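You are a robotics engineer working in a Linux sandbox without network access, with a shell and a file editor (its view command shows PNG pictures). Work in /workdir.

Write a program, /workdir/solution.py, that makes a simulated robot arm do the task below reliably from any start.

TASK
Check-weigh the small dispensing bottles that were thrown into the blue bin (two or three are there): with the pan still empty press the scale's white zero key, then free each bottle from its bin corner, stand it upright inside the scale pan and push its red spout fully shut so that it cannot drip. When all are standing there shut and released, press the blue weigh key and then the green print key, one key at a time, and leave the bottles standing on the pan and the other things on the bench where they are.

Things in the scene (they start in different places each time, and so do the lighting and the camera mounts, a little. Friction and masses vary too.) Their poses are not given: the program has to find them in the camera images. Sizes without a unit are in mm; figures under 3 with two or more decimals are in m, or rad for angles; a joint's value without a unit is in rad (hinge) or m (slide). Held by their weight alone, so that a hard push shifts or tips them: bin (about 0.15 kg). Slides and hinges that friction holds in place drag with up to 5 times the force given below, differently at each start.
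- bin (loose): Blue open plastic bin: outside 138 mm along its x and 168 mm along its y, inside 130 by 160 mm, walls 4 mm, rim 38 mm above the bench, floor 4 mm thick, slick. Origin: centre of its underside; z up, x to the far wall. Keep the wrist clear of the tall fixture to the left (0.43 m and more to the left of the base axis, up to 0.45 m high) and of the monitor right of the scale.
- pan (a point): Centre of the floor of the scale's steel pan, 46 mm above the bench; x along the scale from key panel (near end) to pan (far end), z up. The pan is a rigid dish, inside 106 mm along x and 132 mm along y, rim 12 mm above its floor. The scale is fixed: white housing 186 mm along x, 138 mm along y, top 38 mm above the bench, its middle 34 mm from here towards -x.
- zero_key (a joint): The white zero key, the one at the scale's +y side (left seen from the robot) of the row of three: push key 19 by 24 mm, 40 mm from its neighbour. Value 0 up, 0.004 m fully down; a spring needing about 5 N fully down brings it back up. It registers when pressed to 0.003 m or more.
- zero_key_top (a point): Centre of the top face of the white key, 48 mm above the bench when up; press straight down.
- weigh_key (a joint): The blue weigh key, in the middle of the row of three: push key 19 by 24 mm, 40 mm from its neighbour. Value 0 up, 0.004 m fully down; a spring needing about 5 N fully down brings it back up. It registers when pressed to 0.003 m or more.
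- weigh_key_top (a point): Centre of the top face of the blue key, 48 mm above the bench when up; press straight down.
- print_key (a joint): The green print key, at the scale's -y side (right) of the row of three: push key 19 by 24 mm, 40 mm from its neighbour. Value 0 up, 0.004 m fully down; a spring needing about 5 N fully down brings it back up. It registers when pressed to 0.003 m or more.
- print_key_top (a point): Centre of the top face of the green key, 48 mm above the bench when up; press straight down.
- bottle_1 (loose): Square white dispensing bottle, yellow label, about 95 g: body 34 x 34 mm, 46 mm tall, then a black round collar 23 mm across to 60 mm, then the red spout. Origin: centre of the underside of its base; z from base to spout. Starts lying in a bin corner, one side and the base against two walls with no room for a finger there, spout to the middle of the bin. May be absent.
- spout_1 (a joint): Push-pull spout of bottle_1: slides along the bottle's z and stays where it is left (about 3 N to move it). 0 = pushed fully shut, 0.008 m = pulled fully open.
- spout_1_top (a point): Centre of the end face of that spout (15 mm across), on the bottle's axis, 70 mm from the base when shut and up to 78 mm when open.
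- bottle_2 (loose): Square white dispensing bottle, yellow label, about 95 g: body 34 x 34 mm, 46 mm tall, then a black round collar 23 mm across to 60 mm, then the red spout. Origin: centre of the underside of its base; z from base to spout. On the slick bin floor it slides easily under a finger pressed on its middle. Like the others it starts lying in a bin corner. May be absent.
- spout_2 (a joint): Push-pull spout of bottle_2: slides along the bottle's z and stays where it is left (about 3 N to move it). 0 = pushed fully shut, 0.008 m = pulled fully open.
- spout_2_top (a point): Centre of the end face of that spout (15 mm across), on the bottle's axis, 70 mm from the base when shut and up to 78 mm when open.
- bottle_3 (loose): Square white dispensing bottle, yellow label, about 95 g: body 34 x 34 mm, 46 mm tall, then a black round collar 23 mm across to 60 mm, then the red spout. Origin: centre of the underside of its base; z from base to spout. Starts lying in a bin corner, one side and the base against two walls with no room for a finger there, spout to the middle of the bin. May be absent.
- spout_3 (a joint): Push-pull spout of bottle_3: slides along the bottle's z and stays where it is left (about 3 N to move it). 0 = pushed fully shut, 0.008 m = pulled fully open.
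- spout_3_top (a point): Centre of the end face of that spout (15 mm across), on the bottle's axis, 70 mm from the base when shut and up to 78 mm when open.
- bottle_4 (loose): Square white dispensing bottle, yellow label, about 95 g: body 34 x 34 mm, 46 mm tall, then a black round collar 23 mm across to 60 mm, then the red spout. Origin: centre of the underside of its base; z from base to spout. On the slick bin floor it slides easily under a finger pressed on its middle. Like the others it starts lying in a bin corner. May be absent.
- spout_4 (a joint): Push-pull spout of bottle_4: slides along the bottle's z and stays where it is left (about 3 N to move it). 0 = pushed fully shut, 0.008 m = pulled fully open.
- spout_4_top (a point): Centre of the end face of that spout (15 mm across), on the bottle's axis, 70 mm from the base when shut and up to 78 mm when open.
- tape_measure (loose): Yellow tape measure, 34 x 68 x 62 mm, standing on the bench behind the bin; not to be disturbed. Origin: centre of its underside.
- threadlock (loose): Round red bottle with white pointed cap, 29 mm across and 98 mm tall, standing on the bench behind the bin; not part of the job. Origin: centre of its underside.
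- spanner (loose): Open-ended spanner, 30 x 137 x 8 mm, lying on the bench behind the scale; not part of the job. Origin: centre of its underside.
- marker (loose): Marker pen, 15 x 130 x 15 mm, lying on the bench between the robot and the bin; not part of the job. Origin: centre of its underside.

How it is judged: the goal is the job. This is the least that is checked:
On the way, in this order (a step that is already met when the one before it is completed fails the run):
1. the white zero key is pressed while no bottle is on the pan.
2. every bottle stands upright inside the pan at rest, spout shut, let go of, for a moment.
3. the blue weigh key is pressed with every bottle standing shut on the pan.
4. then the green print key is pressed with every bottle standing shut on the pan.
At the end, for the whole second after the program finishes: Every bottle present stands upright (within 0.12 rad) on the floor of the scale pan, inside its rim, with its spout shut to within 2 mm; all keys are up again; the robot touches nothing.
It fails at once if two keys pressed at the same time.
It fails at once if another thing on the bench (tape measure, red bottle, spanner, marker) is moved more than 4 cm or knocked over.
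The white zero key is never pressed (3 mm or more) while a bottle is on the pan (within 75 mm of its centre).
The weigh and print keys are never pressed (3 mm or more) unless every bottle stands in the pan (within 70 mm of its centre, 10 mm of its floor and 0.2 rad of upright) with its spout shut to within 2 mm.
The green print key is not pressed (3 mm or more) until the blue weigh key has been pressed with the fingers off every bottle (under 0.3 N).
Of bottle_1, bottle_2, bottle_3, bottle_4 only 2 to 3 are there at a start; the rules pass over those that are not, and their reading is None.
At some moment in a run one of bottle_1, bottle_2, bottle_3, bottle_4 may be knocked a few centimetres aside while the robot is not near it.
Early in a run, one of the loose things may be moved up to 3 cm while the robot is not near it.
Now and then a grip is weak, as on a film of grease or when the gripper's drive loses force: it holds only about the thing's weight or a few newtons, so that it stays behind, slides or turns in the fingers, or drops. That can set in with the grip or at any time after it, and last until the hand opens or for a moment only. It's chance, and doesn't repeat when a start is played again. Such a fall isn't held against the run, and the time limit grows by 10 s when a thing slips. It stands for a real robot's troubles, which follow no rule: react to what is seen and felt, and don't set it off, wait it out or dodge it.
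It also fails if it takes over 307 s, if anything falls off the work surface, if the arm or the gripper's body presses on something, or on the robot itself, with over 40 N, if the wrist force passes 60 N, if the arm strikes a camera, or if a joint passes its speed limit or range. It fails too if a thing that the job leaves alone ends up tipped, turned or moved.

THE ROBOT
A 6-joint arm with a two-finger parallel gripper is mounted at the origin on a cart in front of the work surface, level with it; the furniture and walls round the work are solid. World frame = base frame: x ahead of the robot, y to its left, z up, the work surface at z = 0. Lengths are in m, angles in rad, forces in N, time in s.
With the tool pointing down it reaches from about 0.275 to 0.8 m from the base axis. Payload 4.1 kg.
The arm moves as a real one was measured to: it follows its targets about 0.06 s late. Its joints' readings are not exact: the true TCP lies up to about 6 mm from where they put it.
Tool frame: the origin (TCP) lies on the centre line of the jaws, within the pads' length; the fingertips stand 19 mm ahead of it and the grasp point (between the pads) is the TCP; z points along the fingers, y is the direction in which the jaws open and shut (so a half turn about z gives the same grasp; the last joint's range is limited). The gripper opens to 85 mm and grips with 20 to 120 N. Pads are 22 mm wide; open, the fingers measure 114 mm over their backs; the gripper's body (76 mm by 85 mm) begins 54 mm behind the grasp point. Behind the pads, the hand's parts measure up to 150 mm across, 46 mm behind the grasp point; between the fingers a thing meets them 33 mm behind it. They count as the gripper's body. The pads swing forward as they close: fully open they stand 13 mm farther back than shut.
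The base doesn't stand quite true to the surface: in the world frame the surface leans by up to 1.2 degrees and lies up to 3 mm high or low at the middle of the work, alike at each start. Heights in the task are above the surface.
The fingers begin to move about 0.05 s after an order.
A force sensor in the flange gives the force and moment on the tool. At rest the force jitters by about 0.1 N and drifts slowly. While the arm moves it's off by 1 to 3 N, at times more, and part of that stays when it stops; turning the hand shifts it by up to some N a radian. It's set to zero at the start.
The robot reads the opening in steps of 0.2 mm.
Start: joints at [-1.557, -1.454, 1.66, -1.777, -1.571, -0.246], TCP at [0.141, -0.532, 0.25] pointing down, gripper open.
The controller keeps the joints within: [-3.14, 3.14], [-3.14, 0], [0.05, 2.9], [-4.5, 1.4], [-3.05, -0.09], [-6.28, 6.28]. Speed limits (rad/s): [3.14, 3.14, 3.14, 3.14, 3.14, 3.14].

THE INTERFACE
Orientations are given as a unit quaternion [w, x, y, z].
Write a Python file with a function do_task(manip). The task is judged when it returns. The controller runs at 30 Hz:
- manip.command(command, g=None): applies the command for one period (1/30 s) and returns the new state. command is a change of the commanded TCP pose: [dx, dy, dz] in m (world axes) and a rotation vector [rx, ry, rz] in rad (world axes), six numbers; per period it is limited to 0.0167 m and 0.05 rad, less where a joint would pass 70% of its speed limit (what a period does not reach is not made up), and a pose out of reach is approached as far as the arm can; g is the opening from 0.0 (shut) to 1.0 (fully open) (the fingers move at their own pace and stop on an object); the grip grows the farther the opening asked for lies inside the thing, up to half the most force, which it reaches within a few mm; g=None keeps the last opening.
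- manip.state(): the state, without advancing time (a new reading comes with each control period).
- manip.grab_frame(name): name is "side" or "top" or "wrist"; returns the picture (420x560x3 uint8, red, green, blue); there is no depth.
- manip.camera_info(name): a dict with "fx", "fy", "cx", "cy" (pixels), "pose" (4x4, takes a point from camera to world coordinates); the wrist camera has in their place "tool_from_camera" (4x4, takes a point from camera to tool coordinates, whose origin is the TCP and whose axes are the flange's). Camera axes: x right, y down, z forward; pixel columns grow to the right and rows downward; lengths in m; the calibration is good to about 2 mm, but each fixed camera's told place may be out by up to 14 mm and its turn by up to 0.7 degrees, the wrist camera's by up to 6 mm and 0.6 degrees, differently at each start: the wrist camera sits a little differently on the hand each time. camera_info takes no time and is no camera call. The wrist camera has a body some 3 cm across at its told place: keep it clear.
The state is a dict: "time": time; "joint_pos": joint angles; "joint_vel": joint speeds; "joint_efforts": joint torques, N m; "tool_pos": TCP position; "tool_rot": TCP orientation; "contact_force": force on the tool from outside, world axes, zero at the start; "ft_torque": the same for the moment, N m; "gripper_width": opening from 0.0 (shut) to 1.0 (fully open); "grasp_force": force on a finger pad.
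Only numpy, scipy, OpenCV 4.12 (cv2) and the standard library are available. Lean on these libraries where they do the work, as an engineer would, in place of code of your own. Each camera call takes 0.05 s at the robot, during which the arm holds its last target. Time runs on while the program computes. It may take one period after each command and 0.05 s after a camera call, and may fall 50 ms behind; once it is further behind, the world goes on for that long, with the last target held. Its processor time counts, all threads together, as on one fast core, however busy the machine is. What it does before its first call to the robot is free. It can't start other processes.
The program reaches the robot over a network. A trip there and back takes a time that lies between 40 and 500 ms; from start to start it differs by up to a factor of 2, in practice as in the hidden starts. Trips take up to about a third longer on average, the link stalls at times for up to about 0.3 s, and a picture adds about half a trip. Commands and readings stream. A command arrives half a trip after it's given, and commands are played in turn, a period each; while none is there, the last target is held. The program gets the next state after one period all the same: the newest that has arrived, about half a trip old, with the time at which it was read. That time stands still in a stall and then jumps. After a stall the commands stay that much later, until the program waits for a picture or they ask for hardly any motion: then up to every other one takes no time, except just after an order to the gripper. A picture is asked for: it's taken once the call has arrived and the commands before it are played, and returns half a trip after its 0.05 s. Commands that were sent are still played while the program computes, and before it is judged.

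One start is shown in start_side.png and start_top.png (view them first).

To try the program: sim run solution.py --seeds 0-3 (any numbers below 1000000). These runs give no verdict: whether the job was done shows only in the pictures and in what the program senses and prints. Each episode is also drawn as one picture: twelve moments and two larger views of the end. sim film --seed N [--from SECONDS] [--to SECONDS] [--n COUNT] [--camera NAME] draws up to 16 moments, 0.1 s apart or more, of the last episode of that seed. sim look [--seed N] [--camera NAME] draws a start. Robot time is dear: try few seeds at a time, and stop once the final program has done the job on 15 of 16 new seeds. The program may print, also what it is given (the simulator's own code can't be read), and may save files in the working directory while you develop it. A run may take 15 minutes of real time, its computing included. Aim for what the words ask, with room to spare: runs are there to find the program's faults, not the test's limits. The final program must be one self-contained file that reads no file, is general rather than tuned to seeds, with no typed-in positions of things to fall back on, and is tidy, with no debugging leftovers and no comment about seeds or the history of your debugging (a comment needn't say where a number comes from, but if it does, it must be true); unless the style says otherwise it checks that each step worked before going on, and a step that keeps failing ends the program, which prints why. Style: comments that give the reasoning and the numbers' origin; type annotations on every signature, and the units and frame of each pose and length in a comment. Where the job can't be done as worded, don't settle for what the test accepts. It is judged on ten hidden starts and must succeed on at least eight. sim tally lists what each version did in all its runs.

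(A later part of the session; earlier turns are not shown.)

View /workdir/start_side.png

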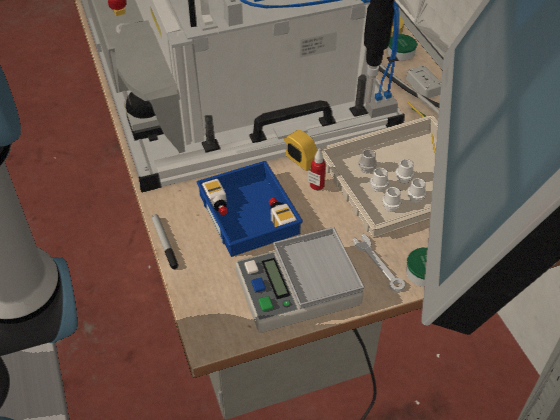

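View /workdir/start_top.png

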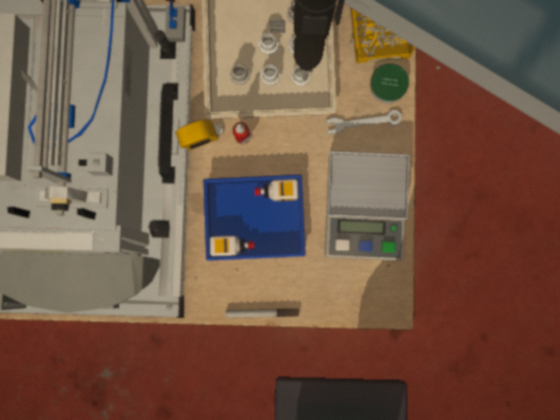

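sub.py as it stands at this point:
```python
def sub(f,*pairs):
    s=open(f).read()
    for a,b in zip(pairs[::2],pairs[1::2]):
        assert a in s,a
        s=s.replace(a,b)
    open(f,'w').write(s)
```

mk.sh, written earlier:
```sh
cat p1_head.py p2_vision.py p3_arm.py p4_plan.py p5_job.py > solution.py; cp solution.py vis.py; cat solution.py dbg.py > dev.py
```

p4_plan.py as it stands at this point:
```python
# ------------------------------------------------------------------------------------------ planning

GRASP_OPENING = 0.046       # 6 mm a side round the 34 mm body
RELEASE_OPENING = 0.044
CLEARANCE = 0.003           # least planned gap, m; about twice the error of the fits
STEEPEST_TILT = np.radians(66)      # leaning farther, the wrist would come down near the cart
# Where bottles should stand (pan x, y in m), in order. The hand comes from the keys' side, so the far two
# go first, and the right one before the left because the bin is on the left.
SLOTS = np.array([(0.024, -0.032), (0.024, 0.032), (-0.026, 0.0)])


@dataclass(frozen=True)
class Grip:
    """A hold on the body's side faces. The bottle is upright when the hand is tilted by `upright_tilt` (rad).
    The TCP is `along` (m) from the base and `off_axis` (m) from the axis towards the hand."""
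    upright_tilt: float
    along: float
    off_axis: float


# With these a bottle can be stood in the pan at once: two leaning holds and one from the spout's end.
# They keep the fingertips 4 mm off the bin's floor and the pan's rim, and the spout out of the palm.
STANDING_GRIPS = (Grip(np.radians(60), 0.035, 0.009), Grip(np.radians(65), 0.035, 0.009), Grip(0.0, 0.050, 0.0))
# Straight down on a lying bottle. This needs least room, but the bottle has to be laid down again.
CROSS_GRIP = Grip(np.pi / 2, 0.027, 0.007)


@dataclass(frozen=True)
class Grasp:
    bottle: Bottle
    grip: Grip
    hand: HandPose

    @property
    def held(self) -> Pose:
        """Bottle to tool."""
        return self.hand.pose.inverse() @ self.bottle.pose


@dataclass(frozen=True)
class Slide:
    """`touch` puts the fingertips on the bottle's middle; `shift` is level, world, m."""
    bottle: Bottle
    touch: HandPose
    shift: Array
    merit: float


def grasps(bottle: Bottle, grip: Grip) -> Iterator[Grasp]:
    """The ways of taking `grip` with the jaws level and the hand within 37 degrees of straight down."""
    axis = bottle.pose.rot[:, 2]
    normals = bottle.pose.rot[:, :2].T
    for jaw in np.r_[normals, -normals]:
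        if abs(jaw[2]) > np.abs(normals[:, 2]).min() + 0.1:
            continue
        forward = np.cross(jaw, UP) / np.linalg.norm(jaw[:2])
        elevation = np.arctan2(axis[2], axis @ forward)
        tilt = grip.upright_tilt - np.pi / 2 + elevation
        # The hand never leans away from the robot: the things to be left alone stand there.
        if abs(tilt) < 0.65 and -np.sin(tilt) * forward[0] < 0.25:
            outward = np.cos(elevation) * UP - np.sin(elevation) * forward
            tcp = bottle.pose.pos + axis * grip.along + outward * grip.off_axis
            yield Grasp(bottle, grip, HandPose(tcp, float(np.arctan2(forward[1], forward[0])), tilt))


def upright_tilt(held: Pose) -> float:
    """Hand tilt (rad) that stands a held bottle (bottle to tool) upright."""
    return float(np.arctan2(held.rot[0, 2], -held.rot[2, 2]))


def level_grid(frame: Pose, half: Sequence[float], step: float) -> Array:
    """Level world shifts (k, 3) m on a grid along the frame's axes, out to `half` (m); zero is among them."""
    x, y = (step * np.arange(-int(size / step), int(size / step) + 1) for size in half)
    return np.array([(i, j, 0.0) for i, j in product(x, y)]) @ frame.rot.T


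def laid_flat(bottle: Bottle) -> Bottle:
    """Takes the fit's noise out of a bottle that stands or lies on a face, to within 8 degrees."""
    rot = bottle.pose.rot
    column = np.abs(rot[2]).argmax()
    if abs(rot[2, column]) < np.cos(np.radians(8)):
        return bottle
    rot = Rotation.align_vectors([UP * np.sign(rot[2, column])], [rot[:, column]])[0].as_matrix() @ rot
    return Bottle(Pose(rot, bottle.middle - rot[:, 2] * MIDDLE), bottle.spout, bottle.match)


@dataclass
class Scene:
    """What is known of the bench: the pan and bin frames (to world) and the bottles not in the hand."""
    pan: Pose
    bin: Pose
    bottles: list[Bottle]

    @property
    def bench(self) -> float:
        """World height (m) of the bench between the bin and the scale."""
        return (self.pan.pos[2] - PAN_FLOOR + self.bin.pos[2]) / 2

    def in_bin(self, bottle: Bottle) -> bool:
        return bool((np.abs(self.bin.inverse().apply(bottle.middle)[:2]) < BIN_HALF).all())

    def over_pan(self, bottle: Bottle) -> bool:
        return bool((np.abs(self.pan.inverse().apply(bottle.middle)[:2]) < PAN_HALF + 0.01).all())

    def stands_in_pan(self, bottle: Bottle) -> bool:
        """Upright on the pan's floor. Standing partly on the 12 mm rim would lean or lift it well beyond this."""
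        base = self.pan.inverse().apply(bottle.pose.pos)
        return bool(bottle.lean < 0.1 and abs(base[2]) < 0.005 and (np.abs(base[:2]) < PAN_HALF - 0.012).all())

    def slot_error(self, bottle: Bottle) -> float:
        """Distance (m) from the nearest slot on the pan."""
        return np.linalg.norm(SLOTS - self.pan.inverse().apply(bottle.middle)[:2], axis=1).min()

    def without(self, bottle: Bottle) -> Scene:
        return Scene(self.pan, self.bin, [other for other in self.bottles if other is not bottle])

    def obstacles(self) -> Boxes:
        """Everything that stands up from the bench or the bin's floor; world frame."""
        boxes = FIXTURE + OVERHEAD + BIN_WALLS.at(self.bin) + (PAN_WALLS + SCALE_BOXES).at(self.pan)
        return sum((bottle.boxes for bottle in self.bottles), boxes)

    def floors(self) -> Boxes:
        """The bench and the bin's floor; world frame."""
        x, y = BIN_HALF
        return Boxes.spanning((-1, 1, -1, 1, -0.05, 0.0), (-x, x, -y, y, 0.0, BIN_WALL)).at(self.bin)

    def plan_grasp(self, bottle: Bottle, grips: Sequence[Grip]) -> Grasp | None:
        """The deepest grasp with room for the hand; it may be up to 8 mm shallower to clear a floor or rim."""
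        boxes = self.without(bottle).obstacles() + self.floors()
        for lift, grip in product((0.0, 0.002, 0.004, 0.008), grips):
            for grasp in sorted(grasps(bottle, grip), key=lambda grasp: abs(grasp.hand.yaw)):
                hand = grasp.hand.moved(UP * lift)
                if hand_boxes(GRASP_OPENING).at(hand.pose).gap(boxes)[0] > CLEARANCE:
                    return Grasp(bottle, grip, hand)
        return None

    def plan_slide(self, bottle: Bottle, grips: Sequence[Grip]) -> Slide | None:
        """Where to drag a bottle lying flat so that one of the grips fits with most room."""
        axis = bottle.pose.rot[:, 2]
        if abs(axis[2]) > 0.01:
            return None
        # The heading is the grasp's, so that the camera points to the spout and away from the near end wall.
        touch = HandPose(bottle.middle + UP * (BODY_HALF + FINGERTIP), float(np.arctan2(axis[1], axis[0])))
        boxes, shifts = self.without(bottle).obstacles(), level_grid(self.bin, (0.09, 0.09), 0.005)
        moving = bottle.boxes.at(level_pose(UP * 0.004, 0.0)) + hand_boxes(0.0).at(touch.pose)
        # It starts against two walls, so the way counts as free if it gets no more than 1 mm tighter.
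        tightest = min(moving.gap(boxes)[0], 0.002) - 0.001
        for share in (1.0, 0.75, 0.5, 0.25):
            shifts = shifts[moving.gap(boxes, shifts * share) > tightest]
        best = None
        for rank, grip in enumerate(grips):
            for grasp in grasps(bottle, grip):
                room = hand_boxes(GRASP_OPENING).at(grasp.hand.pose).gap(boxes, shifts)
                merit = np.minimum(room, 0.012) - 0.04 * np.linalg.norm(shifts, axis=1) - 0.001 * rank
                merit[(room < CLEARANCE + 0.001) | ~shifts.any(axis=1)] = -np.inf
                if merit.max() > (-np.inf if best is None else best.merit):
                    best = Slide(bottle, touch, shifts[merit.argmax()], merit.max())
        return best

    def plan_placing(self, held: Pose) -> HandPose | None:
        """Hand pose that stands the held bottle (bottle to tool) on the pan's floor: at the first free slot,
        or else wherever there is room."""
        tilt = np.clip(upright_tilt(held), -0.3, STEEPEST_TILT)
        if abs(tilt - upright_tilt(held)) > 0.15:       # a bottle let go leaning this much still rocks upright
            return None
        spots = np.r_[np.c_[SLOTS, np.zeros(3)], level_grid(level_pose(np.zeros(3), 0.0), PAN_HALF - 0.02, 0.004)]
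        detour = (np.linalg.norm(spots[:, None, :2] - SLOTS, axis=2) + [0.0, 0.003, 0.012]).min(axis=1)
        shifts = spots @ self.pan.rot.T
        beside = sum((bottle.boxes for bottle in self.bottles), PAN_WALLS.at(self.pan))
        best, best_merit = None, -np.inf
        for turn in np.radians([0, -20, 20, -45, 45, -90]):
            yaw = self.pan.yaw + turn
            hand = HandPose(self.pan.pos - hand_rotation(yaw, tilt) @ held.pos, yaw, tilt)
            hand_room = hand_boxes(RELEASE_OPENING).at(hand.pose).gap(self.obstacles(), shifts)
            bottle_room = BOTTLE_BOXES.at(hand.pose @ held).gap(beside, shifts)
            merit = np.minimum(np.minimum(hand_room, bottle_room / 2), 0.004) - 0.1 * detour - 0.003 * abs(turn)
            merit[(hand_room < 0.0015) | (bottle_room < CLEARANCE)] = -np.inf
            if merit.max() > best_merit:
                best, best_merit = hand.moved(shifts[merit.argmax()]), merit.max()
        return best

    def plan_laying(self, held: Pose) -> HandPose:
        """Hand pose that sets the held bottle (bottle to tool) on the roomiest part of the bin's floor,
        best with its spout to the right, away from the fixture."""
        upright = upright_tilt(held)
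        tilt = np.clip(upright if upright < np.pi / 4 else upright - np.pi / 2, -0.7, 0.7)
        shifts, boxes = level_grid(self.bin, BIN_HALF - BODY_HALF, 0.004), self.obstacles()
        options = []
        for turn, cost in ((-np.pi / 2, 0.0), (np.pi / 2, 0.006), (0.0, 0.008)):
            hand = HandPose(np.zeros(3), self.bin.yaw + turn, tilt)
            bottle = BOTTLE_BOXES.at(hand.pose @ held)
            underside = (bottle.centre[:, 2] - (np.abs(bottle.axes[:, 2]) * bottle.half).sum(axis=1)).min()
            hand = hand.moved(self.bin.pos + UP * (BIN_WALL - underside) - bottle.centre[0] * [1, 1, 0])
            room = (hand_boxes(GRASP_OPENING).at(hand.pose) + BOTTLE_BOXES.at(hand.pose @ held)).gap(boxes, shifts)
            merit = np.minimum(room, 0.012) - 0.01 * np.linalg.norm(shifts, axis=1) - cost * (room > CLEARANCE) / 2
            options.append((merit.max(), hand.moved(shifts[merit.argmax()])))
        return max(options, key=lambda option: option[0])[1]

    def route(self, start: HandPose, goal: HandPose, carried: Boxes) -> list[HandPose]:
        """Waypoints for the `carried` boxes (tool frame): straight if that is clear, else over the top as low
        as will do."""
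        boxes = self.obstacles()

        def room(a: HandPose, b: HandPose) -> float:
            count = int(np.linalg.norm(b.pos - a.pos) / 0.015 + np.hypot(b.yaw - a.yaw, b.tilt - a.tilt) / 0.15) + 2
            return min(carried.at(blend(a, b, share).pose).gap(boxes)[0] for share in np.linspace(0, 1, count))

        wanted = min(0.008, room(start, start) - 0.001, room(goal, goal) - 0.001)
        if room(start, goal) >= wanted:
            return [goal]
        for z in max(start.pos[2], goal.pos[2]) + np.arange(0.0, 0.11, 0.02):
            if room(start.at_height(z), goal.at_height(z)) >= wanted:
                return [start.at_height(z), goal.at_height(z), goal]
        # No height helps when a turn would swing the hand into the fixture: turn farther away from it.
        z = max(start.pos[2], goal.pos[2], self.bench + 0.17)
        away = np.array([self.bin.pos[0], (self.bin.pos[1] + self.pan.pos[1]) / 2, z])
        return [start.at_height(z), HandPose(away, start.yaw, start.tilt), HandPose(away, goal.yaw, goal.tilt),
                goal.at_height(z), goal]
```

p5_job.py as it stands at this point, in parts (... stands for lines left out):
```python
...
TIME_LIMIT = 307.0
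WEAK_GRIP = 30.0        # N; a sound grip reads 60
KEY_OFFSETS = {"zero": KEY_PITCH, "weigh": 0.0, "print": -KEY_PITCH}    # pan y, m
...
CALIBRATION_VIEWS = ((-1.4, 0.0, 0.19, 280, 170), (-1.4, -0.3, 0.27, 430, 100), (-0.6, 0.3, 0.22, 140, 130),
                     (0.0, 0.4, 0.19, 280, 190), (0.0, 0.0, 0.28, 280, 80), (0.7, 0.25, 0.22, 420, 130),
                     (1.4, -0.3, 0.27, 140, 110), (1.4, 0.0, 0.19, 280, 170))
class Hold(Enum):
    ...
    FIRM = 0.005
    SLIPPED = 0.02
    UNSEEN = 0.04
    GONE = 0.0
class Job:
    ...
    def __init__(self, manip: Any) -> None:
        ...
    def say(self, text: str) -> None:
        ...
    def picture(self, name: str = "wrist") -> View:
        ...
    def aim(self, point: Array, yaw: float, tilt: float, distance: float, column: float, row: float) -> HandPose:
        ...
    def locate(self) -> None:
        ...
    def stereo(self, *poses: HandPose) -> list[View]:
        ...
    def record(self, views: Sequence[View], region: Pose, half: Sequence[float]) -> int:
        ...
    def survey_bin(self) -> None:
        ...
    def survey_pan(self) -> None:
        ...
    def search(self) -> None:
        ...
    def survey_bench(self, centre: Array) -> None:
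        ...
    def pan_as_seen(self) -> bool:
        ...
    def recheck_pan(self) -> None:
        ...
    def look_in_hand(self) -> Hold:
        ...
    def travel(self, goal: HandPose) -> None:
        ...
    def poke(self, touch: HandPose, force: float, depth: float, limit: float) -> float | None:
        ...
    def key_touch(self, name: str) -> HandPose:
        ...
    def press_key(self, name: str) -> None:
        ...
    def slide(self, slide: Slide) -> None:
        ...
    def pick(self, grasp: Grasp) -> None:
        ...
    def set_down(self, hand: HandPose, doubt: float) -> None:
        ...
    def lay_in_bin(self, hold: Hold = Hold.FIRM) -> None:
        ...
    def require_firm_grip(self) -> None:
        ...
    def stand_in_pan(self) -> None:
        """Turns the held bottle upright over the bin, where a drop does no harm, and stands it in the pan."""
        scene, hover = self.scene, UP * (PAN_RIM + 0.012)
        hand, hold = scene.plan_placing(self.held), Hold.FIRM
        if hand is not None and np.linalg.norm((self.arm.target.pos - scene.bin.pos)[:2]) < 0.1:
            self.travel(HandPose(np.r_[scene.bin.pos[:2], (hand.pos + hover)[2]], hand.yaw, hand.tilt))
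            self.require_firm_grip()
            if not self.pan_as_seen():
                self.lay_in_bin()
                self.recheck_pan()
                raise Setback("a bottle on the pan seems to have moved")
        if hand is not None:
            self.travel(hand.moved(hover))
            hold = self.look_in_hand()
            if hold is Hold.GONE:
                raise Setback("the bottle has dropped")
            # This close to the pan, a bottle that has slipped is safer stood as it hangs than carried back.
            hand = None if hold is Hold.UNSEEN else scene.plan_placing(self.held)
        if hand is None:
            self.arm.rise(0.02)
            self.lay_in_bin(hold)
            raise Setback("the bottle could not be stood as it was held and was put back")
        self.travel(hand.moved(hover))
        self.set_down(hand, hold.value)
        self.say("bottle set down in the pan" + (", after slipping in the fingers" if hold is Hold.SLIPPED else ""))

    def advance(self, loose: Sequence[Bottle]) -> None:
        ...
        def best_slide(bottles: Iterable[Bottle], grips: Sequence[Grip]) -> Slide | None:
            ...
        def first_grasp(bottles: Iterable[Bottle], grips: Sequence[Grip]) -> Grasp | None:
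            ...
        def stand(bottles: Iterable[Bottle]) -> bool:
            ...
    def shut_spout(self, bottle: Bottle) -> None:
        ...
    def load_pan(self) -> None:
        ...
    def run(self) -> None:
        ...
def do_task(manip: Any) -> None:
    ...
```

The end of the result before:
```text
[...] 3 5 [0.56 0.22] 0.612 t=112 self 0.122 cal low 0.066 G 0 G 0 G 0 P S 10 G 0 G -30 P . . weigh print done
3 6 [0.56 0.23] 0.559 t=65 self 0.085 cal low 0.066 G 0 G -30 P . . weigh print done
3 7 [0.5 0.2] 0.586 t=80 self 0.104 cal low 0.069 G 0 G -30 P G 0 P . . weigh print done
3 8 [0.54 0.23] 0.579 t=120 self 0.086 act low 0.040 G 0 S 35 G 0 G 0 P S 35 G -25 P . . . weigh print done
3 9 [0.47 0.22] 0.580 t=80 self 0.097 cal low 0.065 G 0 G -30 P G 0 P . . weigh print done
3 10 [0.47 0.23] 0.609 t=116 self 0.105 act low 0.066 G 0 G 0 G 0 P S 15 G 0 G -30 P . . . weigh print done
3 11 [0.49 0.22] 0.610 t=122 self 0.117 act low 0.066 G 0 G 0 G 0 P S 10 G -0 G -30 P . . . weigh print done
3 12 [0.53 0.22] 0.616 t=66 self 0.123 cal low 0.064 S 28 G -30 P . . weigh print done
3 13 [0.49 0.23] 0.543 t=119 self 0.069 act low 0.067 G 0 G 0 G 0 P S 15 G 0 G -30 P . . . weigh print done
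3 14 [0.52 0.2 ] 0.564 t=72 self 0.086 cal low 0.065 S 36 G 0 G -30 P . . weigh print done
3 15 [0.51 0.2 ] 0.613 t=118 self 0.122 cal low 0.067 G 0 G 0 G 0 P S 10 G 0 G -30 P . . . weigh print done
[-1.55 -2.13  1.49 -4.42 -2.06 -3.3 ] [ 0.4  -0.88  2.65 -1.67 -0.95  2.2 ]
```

```bash
cd /workdir; python3 - <<'E'
from sub import sub
sub('p4_plan.py',"within 8 degrees","within 12 degrees","np.radians(8)","np.radians(12)","if abs(axis[2]) > 0.01:","if abs(axis[2]) > 0.1:")
sub('p5_job.py',"""            self.travel(HandPose(np.r_[scene.bin.pos[:2], (hand.pos + hover)[2]], hand.yaw, hand.tilt))
""","""            # The last degrees are left for the way over: here they would take joint 4 close to its limit.
            self.travel(HandPose(np.r_[scene.bin.pos[:2], (hand.pos + hover)[2]], hand.yaw, min(hand.tilt, 0.95)))
""")
E
sh mk.sh; sim run dev.py --seeds 1,3,4
```

```text
seed 1: ran (135.42 s, 1.38 s of it while the program computed)
  peaks (forces smoothed over 0.04 s; joint_speed as a share of its limit): {'wrist_N': 20.08, 'joint_speed': 0.56}
  printed:
    r41060
       press t=16.2 F=10.0 z=65.1 above lowest 3.6
      16.9 s  zero key pressed
       [11] t=19.1 at [516.6, 241.3, 0.7] 8.0: [-48.5, 78.2, 20.6] lean 88.9 hd -89.6 s 6.0 m 0.99 | [-47.8, -77.9, 22.4] lean 89.6 hd 90.0 s 7.6 m 0.99 | [50.4, -78.2, 23.7] lean 91.5 hd 92.2 s 6.5 m 0.95
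      19.1 s  3 bottles in the bin
      19.1 s  sliding a bottle by 35 mm
       press t=24.0 F=4.0 z=57.5 above lowest 3.7
       drag [34.7, 4.9, 0.0] [13.5, 5.2, 6.5, 6.8, 8.6, 9.2, 10.0, 10.2, 10.3, 10.1]
       [13] t=31.2 at [516.6, 241.4, 0.9] 8.1: [-11.9, 78.1, 21.2] lean 88.7 hd -90.7 s 5.9 m 0.99 | [47.5, -77.4, 23.4] lean 89.1 hd 90.5 s 5.7 m 0.99 | [-47.6, -77.8, 22.3] lean 89.4 hd 90.1 s 7.6 m 0.99
      31.2 s  gripping a bottle with the hand tilted -30 degrees
       [14] refine d=[-0.0, -0.2, -0.6] rot=[-0.1, 0.5, -0.5] m=0.97 w=46.1 gf=0
       press t=36.9 F=8.0 z=None above lowest None
       [15] refine d=[0.9, -0.2, -0.8] rot=[0.0, 0.8, -0.2] m=0.95 w=32.8 gf=60
       [16] refine d=[0.4, -0.1, -0.7] rot=[0.3, -0.1, 0.0] m=0.95 w=32.8 gf=60
       side check True
       [17] refine d=[0.3, -0.1, -0.4] rot=[0.1, 0.2, -0.0] m=0.92 w=32.8 gf=60
       press t=45.7 F=4.0 z=86.2 above lowest 7.9
      46.6 s  bottle set down in the pan
       [19] t=49.3 at [559.7, 12.9, 48.4] -0.3: [23.9, -28.3, 1.7] lean 0.5 hd -15.9 s 5.4 m 0.98
       [21] t=51.6 at [516.5, 241.4, 0.7] 8.1: [47.5, -77.6, 23.9] lean 89.7 hd 90.4 s 5.8 m 0.99 | [-47.5, -77.7, 22.1] lean 88.8 hd 90.3 s 7.4 m 0.99
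      51.6 s  sliding a bottle by 30 mm
       press t=55.4 F=4.0 z=58.5 above lowest 3.1
       drag [29.7, 4.2, 0.0] [12.3, 5.2, 6.6, 8.1, 9.2, 9.8, 10.3, 11.0, 10.6]
       [23] t=60.8 at [516.5, 241.3, 0.8] 8.0: [47.5, -77.7, 23.7] lean 89.9 hd 90.3 s 5.8 m 0.99 | [-16.8, -77.9, 22.9] lean 89.4 hd 90.5 s 7.4 m 0.99
      60.8 s  gripping a bottle with the hand tilted -25 degrees
       [24] refine d=[0.1, -0.0, -0.7] rot=[-0.1, -0.4, 0.2] m=0.97 w=46.1 gf=0
       press t=67.2 F=8.0 z=None above lowest None
       [25] refine d=[0.8, -0.2, -0.7] rot=[-0.6, -0.8, 0.6] m=0.96 w=32.8 gf=61
       [26] refine d=[0.6, -0.0, -0.9] rot=[0.1, 0.2, 0.1] m=0.96 w=32.8 gf=60
       side check False
       press t=76.4 F=4.0 z=32.7 above lowest 5.4
       [29] t=81.0 at [559.7, 12.9, 48.4] -0.3: [-6.2, 16.9, 0.7] lean 0.2 hd 94.4 s 5.4 m 0.97
      81.0 s  setback: a bottle on the pan seems to have moved
       [31] t=83.8 at [516.5, 241.2, 0.7] 8.0: [-16.3, 37.2, 19.3] lean 85.5 hd -90.2 s 7.5 m 0.99 | [48.1, -77.9, 22.7] lean 89.9 hd 90.6 s 6.1 m 0.99
       [33] t=86.8 at [559.7, 12.9, 48.4] -0.3: [-6.5, 16.7, 1.2] lean 0.3 hd 83.6 s 5.1 m 0.98
      86.8 s  gripping a bottle with the hand tilted -30 degrees
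       [34] refine d=[-0.9, -0.2, -1.5] rot=[-0.1, 0.8, -0.2] m=0.97 w=46.1 gf=0
       press t=93.2 F=8.0 z=None above lowest None
       [35] refine d=[-0.0, -0.3, -1.6] rot=[-0.2, 0.8, 0.1] m=0.95 w=32.8 gf=61
       [36] refine d=[0.3, -0.2, -0.6] rot=[0.4, -0.2, -0.0] m=0.95 w=32.8 gf=61
       side check True
       [38] refine d=[0.3, -0.0, -0.4] rot=[0.1, 0.1, 0.0] m=0.95 w=32.8 gf=61
       press t=101.9 F=4.0 z=86.7 above lowest 7.9
     102.8 s  bottle set down in the pan
       [40] t=105.4 at [559.7, 12.9, 48.4] -0.3: [0.4, -40.2, 1.4] lean 0.1 hd -11.7 s 6.7 m 0.98 | [-6.4, 16.5, 1.2] lean 0.3 hd 100.5 s 5.0 m 0.97
       [42] t=107.7 at [516.5, 241.3, 0.8] 8.1: [47.7, -77.5, 23.2] lean 89.1 hd 90.5 s 5.8 m 0.99
     107.7 s  sliding a bottle by 65 mm
       press t=111.2 F=4.0 z=59.8 above lowest 3.5
       drag [-64.4, -9.1, 0.0] [11.2, 4.6, 5.2, 4.9, 5.0, 4.4, 3.8, 3.9, 4.0, 3.5, 3.4, 3.2, 3.9, 4.6, 5.3, 5.9]
       [44] t=117.8 at [516.5, 241.3, 0.8] 8.0: [-16.9, -77.3, 22.5] lean 88.9 hd 90.4 s 5.5 m 0.99
     117.8 s  gripping a bottle with the hand tilted 0 degrees
       [45] refine d=[-0.2, 0.0, -0.5] rot=[0.5, 1.7, -0.2] m=0.94 w=46.1 gf=0
       press t=123.5 F=8.0 z=None above lowest None
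       [46] refine d=[0.6, -0.4, -2.3] rot=[0.7, 1.4, 0.3] m=0.95 w=32.3 gf=62
       [47] refine d=[0.3, -0.1, -0.8] rot=[0.1, -0.2, 0.4] m=0.92 w=32.3 gf=62
    stopped: the arm does not reach its target
seed 3: ran (92.13 s, 0.68 s of it while the program computed)
  peaks (forces smoothed over 0.04 s; joint_speed as a share of its limit): {'wrist_N': 22.25, 'joint_speed': 0.53}
  printed:
    r41781
       press t=16.5 F=10.0 z=65.5 above lowest 3.4
      17.1 s  zero key pressed
       [11] t=19.3 at [506.6, 203.9, 1.4] -4.6: [-47.7, -78.0, 21.9] lean 90.6 hd 89.5 s 6.1 m 0.99 | [47.2, -78.3, 23.2] lean 90.7 hd 90.5 s 7.4 m 0.99
      19.3 s  2 bottles in the bin
      19.3 s  sliding a bottle by 30 mm
       press t=22.7 F=4.0 z=59.8 above lowest 3.5
       drag [-29.5, 7.4, 0.0] [11.9, 5.6, 5.9, 5.1, 4.2, 3.9, 3.8, 3.2, 4.5]
       [13] t=28.1 at [506.6, 203.9, 1.5] -4.6: [-47.8, -77.9, 22.0] lean 90.5 hd 89.4 s 6.0 m 0.99 | [17.6, -73.3, 22.7] lean 90.4 hd 90.4 s 7.3 m 0.99
      28.1 s  gripping a bottle with the hand tilted -30 degrees
       [14] refine d=[0.1, -0.0, -1.2] rot=[-0.3, -0.6, 0.8] m=0.97 w=46.1 gf=0
       press t=33.9 F=8.0 z=None above lowest None
       [15] refine d=[0.8, -0.2, -1.3] rot=[-0.5, -0.5, 0.7] m=0.95 w=32.8 gf=61
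       [16] refine d=[0.4, -0.1, -0.6] rot=[0.1, 0.4, 0.0] m=0.95 w=32.8 gf=61
       side check True
       [17] refine d=[0.3, -0.1, -0.4] rot=[0.3, 0.2, -0.1] m=0.95 w=32.8 gf=61
       press t=41.3 F=4.0 z=86.1 above lowest 7.5
      42.2 s  bottle set down in the pan
       [19] t=44.8 at [589.6, 14.8, 49.1] 4.2: [24.3, -28.4, 1.4] lean 0.7 hd 131.3 s 6.1 m 0.98
       [21] t=47.1 at [506.1, 204.4, 1.4] -5.2: [-48.4, -43.5, 21.8] lean 89.9 hd 89.6 s 6.1 m 0.99
      47.1 s  sliding a bottle by 35 mm
       press t=50.6 F=4.0 z=58.1 above lowest 2.9
       drag [34.4, -8.1, 0.0] [14.9, 6.0, 6.9, 7.3, 8.6, 9.8, 11.5, 11.2, 11.1, 10.8]
       [23] t=56.2 at [506.1, 204.4, 1.5] -5.1: [-12.2, -48.4, 21.9] lean 90.0 hd 90.5 s 6.1 m 0.99
      56.2 s  gripping a bottle with the hand tilted -25 degrees
       [24] refine d=[0.2, -0.1, -1.3] rot=[-0.6, -0.6, 0.8] m=0.97 w=46.1 gf=0
       press t=62.1 F=8.0 z=None above lowest None
       [25] refine d=[0.9, -0.2, -1.3] rot=[-0.5, -0.2, 0.6] m=0.96 w=32.8 gf=61
       [26] refine d=[0.1, -0.1, -0.3] rot=[0.4, -0.0, 0.1] m=0.96 w=32.8 gf=61
       side check True
       [28] refine d=[0.0, -0.1, -0.1] rot=[0.1, -0.3, 0.0] m=0.96 w=32.8 gf=61
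       press t=69.6 F=4.0 z=85.4 above lowest 6.0
      70.5 s  bottle set down in the pan
       [30] t=73.3 at [589.6, 14.8, 49.1] 4.2: [24.4, -28.4, 1.3] lean 0.7 hd 132.5 s 6.2 m 0.98 | [24.4, 32.2, 0.9] lean 0.7 hd 137.1 s 4.8 m 0.98
       press t=76.7 F=20.0 z=139.9 above lowest 4.5
      77.1 s  spout pushed shut
       press t=79.9 F=20.0 z=139.3 above lowest 4.4
      80.3 s  spout pushed shut
       [32] t=83.1 at [589.6, 14.8, 49.1] 4.2: [24.3, 32.2, 1.1] lean 0.8 hd 142.4 s -0.3 m 0.98 | [24.5, -28.4, 1.1] lean 0.7 hd 126.0 s 0.1 m 0.98
       side check True
       press t=86.6 F=10.0 z=65.6 above lowest 3.5
      87.2 s  weigh key pressed
       press t=89.5 F=10.0 z=66.2 above lowest 4.2
      90.1 s  print key pressed
      90.8 s  done
seed 4: ran (122.55 s, 0.92 s of it while the program computed)
  peaks (forces smoothed over 0.04 s; joint_speed as a share of its limit): {'wrist_N': 21.96, 'joint_speed': 0.57}
  printed:
    r41451
       press t=17.3 F=10.0 z=65.3 above lowest 3.6
      17.9 s  zero key pressed
       [11] t=20.2 at [553.3, 224.0, 1.6] -6.8: [-47.5, -77.7, 21.5] lean 89.7 hd 89.4 s 6.1 m 0.99 | [49.1, -78.1, 23.0] lean 90.3 hd 91.5 s 8.1 m 0.97
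      20.2 s  2 bottles in the bin
      20.2 s  sliding a bottle by 30 mm
       press t=23.6 F=4.0 z=58.9 above lowest 3.7
       drag [29.8, -3.6, 0.0] [11.3, 5.2, 6.4, 7.1, 8.2, 9.9, 10.9, 10.7, 10.5]
       [13] t=29.0 at [553.2, 223.9, 1.7] -6.8: [-16.6, -77.7, 21.9] lean 90.1 hd 89.9 s 6.0 m 0.99 | [47.4, -77.7, 23.1] lean 89.9 hd 90.4 s 7.7 m 0.99
      29.0 s  gripping a bottle with the hand tilted -25 degrees
       [14] refine d=[-0.2, -0.3, -1.0] rot=[-0.1, -0.4, 0.5] m=0.97 w=46.1 gf=0
       press t=35.3 F=8.0 z=None above lowest None
      37.0 s  setback: the bottle has dropped
       [17] t=41.2 at [553.3, 224.0, 1.7] -6.8: [-17.2, -76.9, 21.7] lean 89.4 hd 89.2 s 5.9 m 0.99 | [48.2, -77.9, 23.1] lean 90.3 hd 90.8 s 7.9 m 0.99
      41.2 s  gripping a bottle with the hand tilted -25 degrees
       [18] refine d=[-0.2, -0.0, -1.0] rot=[-0.4, -0.3, 0.1] m=0.97 w=46.1 gf=0
       press t=46.9 F=8.0 z=None above lowest None
       [19] refine d=[1.1, -0.5, -1.9] rot=[-0.1, 0.2, 0.5] m=0.96 w=32.8 gf=61
       [20] refine d=[-0.0, -0.1, -0.2] rot=[0.1, -0.4, -0.3] m=0.96 w=32.8 gf=61
       side check True
       [21] refine d=[-0.1, 0.1, 0.0] rot=[0.2, 0.2, 0.2] m=0.91 w=32.8 gf=61
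       press t=54.4 F=4.0 z=86.1 above lowest 7.2
      55.3 s  bottle set down in the pan
       [23] t=58.1 at [580.3, 10.3, 48.7] -2.6: [24.3, -32.5, 1.6] lean 0.4 hd 129.1 s 4.9 m 0.98
       [25] t=60.5 at [553.2, 224.0, 1.7] -6.8: [47.3, -77.8, 23.3] lean 90.0 hd 90.3 s 7.8 m 0.99
      60.5 s  sliding a bottle by 35 mm
       press t=64.0 F=4.0 z=60.4 above lowest 3.5
       drag [-34.8, 4.2, 0.0] [9.6, 3.9, 4.9, 3.9, 3.5, 3.1, 3.6, 2.8, 2.9, 4.3]
       [27] t=69.6 at [553.3, 223.9, 1.7] -6.8: [12.6, -77.8, 22.1] lean 89.4 hd 90.1 s 7.8 m 0.99
      69.6 s  gripping a bottle with the hand tilted -25 degrees
       [28] refine d=[-0.2, -0.2, -1.2] rot=[-0.1, -0.6, 0.5] m=0.97 w=46.1 gf=0
       press t=76.2 F=8.0 z=None above lowest None
      77.2 s  setback: no sound grip on the body
       [30] t=81.4 at [553.3, 224.0, 1.8] -6.8: [12.9, -77.7, 22.0] lean 89.4 hd 90.2 s 7.7 m 0.99
       [32] t=84.4 at [580.3, 10.3, 48.7] -2.6: [24.3, -32.3, 1.8] lean 0.5 hd 152.5 s 5.0 m 0.98
      84.4 s  gripping a bottle with the hand tilted -25 degrees
       [33] refine d=[-0.4, -0.5, -1.0] rot=[-0.5, -0.6, 1.2] m=0.97 w=46.1 gf=0
       press t=90.7 F=8.0 z=None above lowest None
       [34] refine d=[0.6, -0.3, -1.4] rot=[-0.6, 0.4, 0.9] m=0.96 w=32.9 gf=60
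       [35] refine d=[-0.1, -0.2, -0.2] rot=[0.1, -1.2, -0.3] m=0.96 w=32.9 gf=60
       side check True
       [37] refine d=[0.2, -0.1, -0.4] rot=[0.7, 0.4, 0.5] m=0.96 w=32.9 gf=60
       press t=98.2 F=4.0 z=85.6 above lowest 6.5
      99.0 s  bottle set down in the pan
       [39] t=102.0 at [580.3, 10.3, 48.7] -2.6: [24.2, -32.4, 1.6] lean 0.4 hd 114.0 s 4.8 m 0.98 | [24.3, 31.7, 1.2] lean 0.4 hd 112.6 s 6.7 m 0.98
       press t=105.6 F=20.0 z=139.8 above lowest 4.4
     106.0 s  spout pushed shut
       press t=110.0 F=20.0 z=139.3 above lowest 4.4
     110.4 s  spout pushed shut
       [41] t=113.7 at [580.3, 10.3, 48.7] -2.6: [24.4, -32.4, 1.6] lean 0.5 hd 143.4 s 0.1 m 0.98 | [24.3, 31.6, 1.3] lean 0.6 hd 137.6 s -0.7 m 0.98
       side check True
       press t=117.0 F=10.0 z=65.6 above lowest 3.9
     117.6 s  weigh key pressed
       press t=119.9 F=10.0 z=65.9 above lowest 4.2
     120.5 s  print key pressed
     121.2 s  done
seed 1 drawn, picture: /workdir/pics/film_11_1.png
seed 3 drawn, picture: /workdir/pics/film_11_3.png
seed 4 drawn, picture: /workdir/pics/film_11_4.png
3 run
```

View /workdir/pics/film_11_1.png

View /workdir/pics/film_11_4.png

```bash
cd /workdir; python3 - <<'E'
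import pickle,numpy as np
np.set_printoptions(precision=2,suppress=True,linewidth=170)
L=pickle.load(open('d/r41060.pkl','rb'))['log']
for l in L[(L[:,0]>125)][::12]: print(np.r_[l[0],l[1:7]*1e3,l[7:10],l[13:]])
E
```

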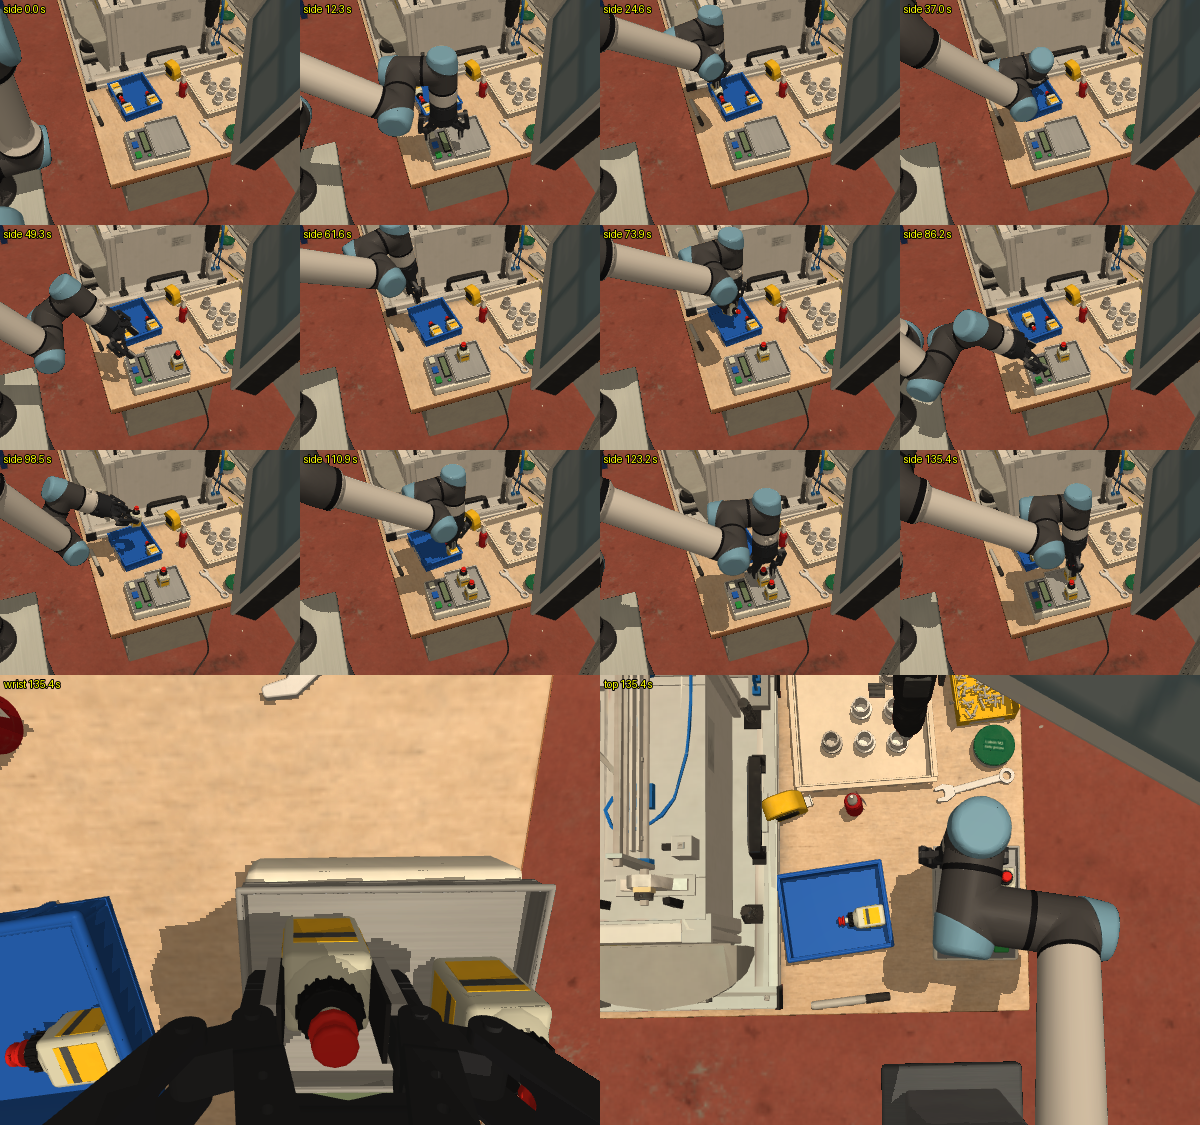

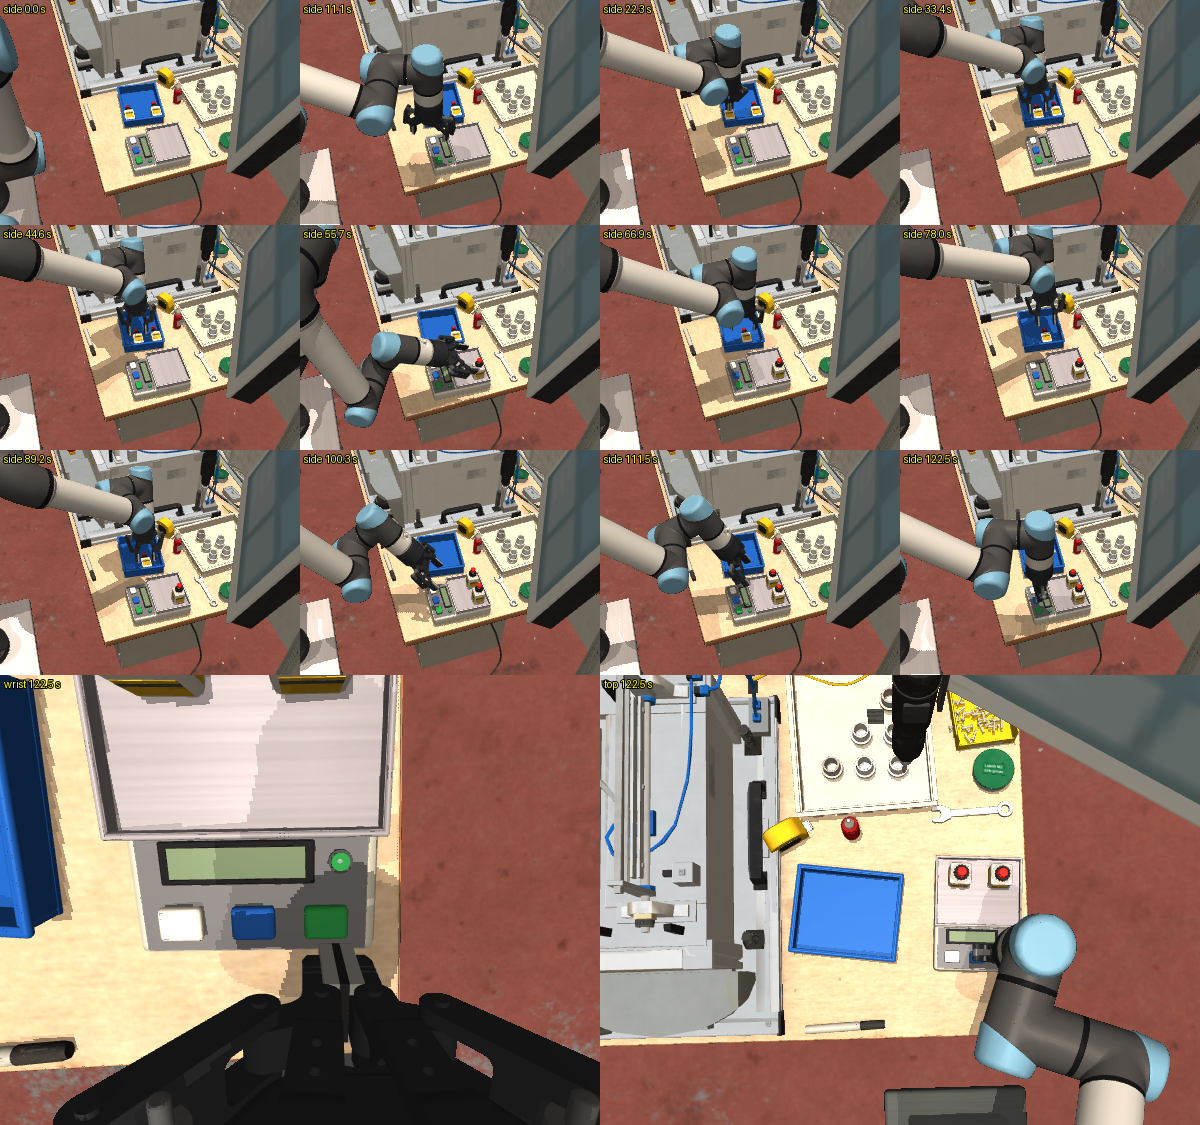

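```text
[125.08 553.39  29.63 149.55 553.3   29.64 149.52  -0.49  -0.74  -1.07  -0.19  -1.36   1.83  -2.03  -1.57   1.36]
[125.47 557.15  31.41 145.91 555.67  30.77 147.21  -0.73   0.17  -0.65  -0.19  -1.36   1.82  -2.04  -1.57   1.24]
[125.88 565.14  35.2  138.19 562.9   34.16 140.21   0.29   0.73  -1.2   -0.18  -1.33   1.81  -2.04  -1.56   0.88]
[126.28 574.28  39.54 129.35 572.06  38.48 131.37   2.48   2.54  -1.2   -0.17  -1.3    1.79  -2.05  -1.56   0.43]
[126.67 581.5   42.96 122.37 579.86  42.22 123.76   2.32   3.98  -0.28  -0.16  -1.27   1.77  -2.05  -1.57   0.04]
[127.07 583.83  44.06 120.11 583.7   44.06 120.05   1.23   5.34  -0.77  -0.15  -1.25   1.76  -2.05  -1.57  -0.15]
[127.6  583.45  43.92 107.43 583.39  43.94 113.96   1.48   5.31  -0.13  -0.15  -1.25   1.77  -2.07  -1.57  -0.15]
[127.99 583.45  43.92 100.28 583.63  43.92 100.69   0.03   5.7    6.18  -0.15  -1.23   1.78  -2.1   -1.57  -0.15]
[128.4  583.45  43.92 100.28 583.65  43.92 100.72   0.48   5.81   5.51  -0.15  -1.23   1.78  -2.1   -1.57  -0.15]
[128.8  583.45  43.92 100.28 583.65  43.92 100.73   0.28   5.75   5.25  -0.15  -1.23   1.78  -2.1   -1.57  -0.15]
[129.19 583.45  43.92 100.28 583.62  43.9  100.71   0.46   5.81   5.36  -0.15  -1.23   1.78  -2.1   -1.57  -0.15]
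[129.6  583.45  43.92 100.28 583.63  43.91 100.7    0.22   6.03   5.62  -0.15  -1.23   1.78  -2.1   -1.57  -0.15]
[130.   583.45  43.92 100.28 583.6   43.91 100.62  -0.93   6.07  10.15  -0.15  -1.23   1.78  -2.1   -1.57  -0.15]
[130.4  583.45  43.92 100.28 583.58  43.9  100.6   -0.74   6.15   9.77  -0.15  -1.23   1.78  -2.1   -1.57  -0.15]
[130.8  583.45  43.92 100.28 583.59  43.92 100.6   -1.     5.93   9.76  -0.15  -1.23   1.78  -2.1   -1.57  -0.15]
[131.19 583.45  43.92 100.28 583.6   43.9  100.58  -0.87   6.12   9.69  -0.15  -1.23   1.78  -2.1   -1.57  -0.15]
[131.59 583.45  43.92 100.28 583.58  43.9  100.6   -0.85   6.06   9.64  -0.15  -1.23   1.78  -2.1   -1.57  -0.15]
[132.   583.45  43.92 100.28 583.59  43.87 100.58  -1.43   6.39  12.06  -0.15  -1.23   1.78  -2.1   -1.57  -0.15]
[132.39 583.45  43.92 100.28 583.56  43.92 100.54  -1.54   6.52  13.13  -0.15  -1.23   1.78  -2.1   -1.57  -0.15]
[132.79 583.45  43.92 100.28 583.55  43.95 100.5   -1.71   6.29  13.18  -0.15  -1.23   1.78  -2.1   -1.57  -0.15]
[133.2  583.45  43.92 100.28 583.57  43.92 100.56  -1.63   6.27  13.13  -0.15  -1.23   1.78  -2.1   -1.57  -0.15]
[133.6  583.45  43.92 100.28 583.56  43.9  100.52  -1.66   6.35  13.32  -0.15  -1.23   1.78  -2.1   -1.57  -0.15]
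[134.   583.54  43.9  100.46 583.56  43.91 100.53  -1.78   6.19  13.38  -0.15  -1.23   1.78  -2.1   -1.57  -0.15]
```

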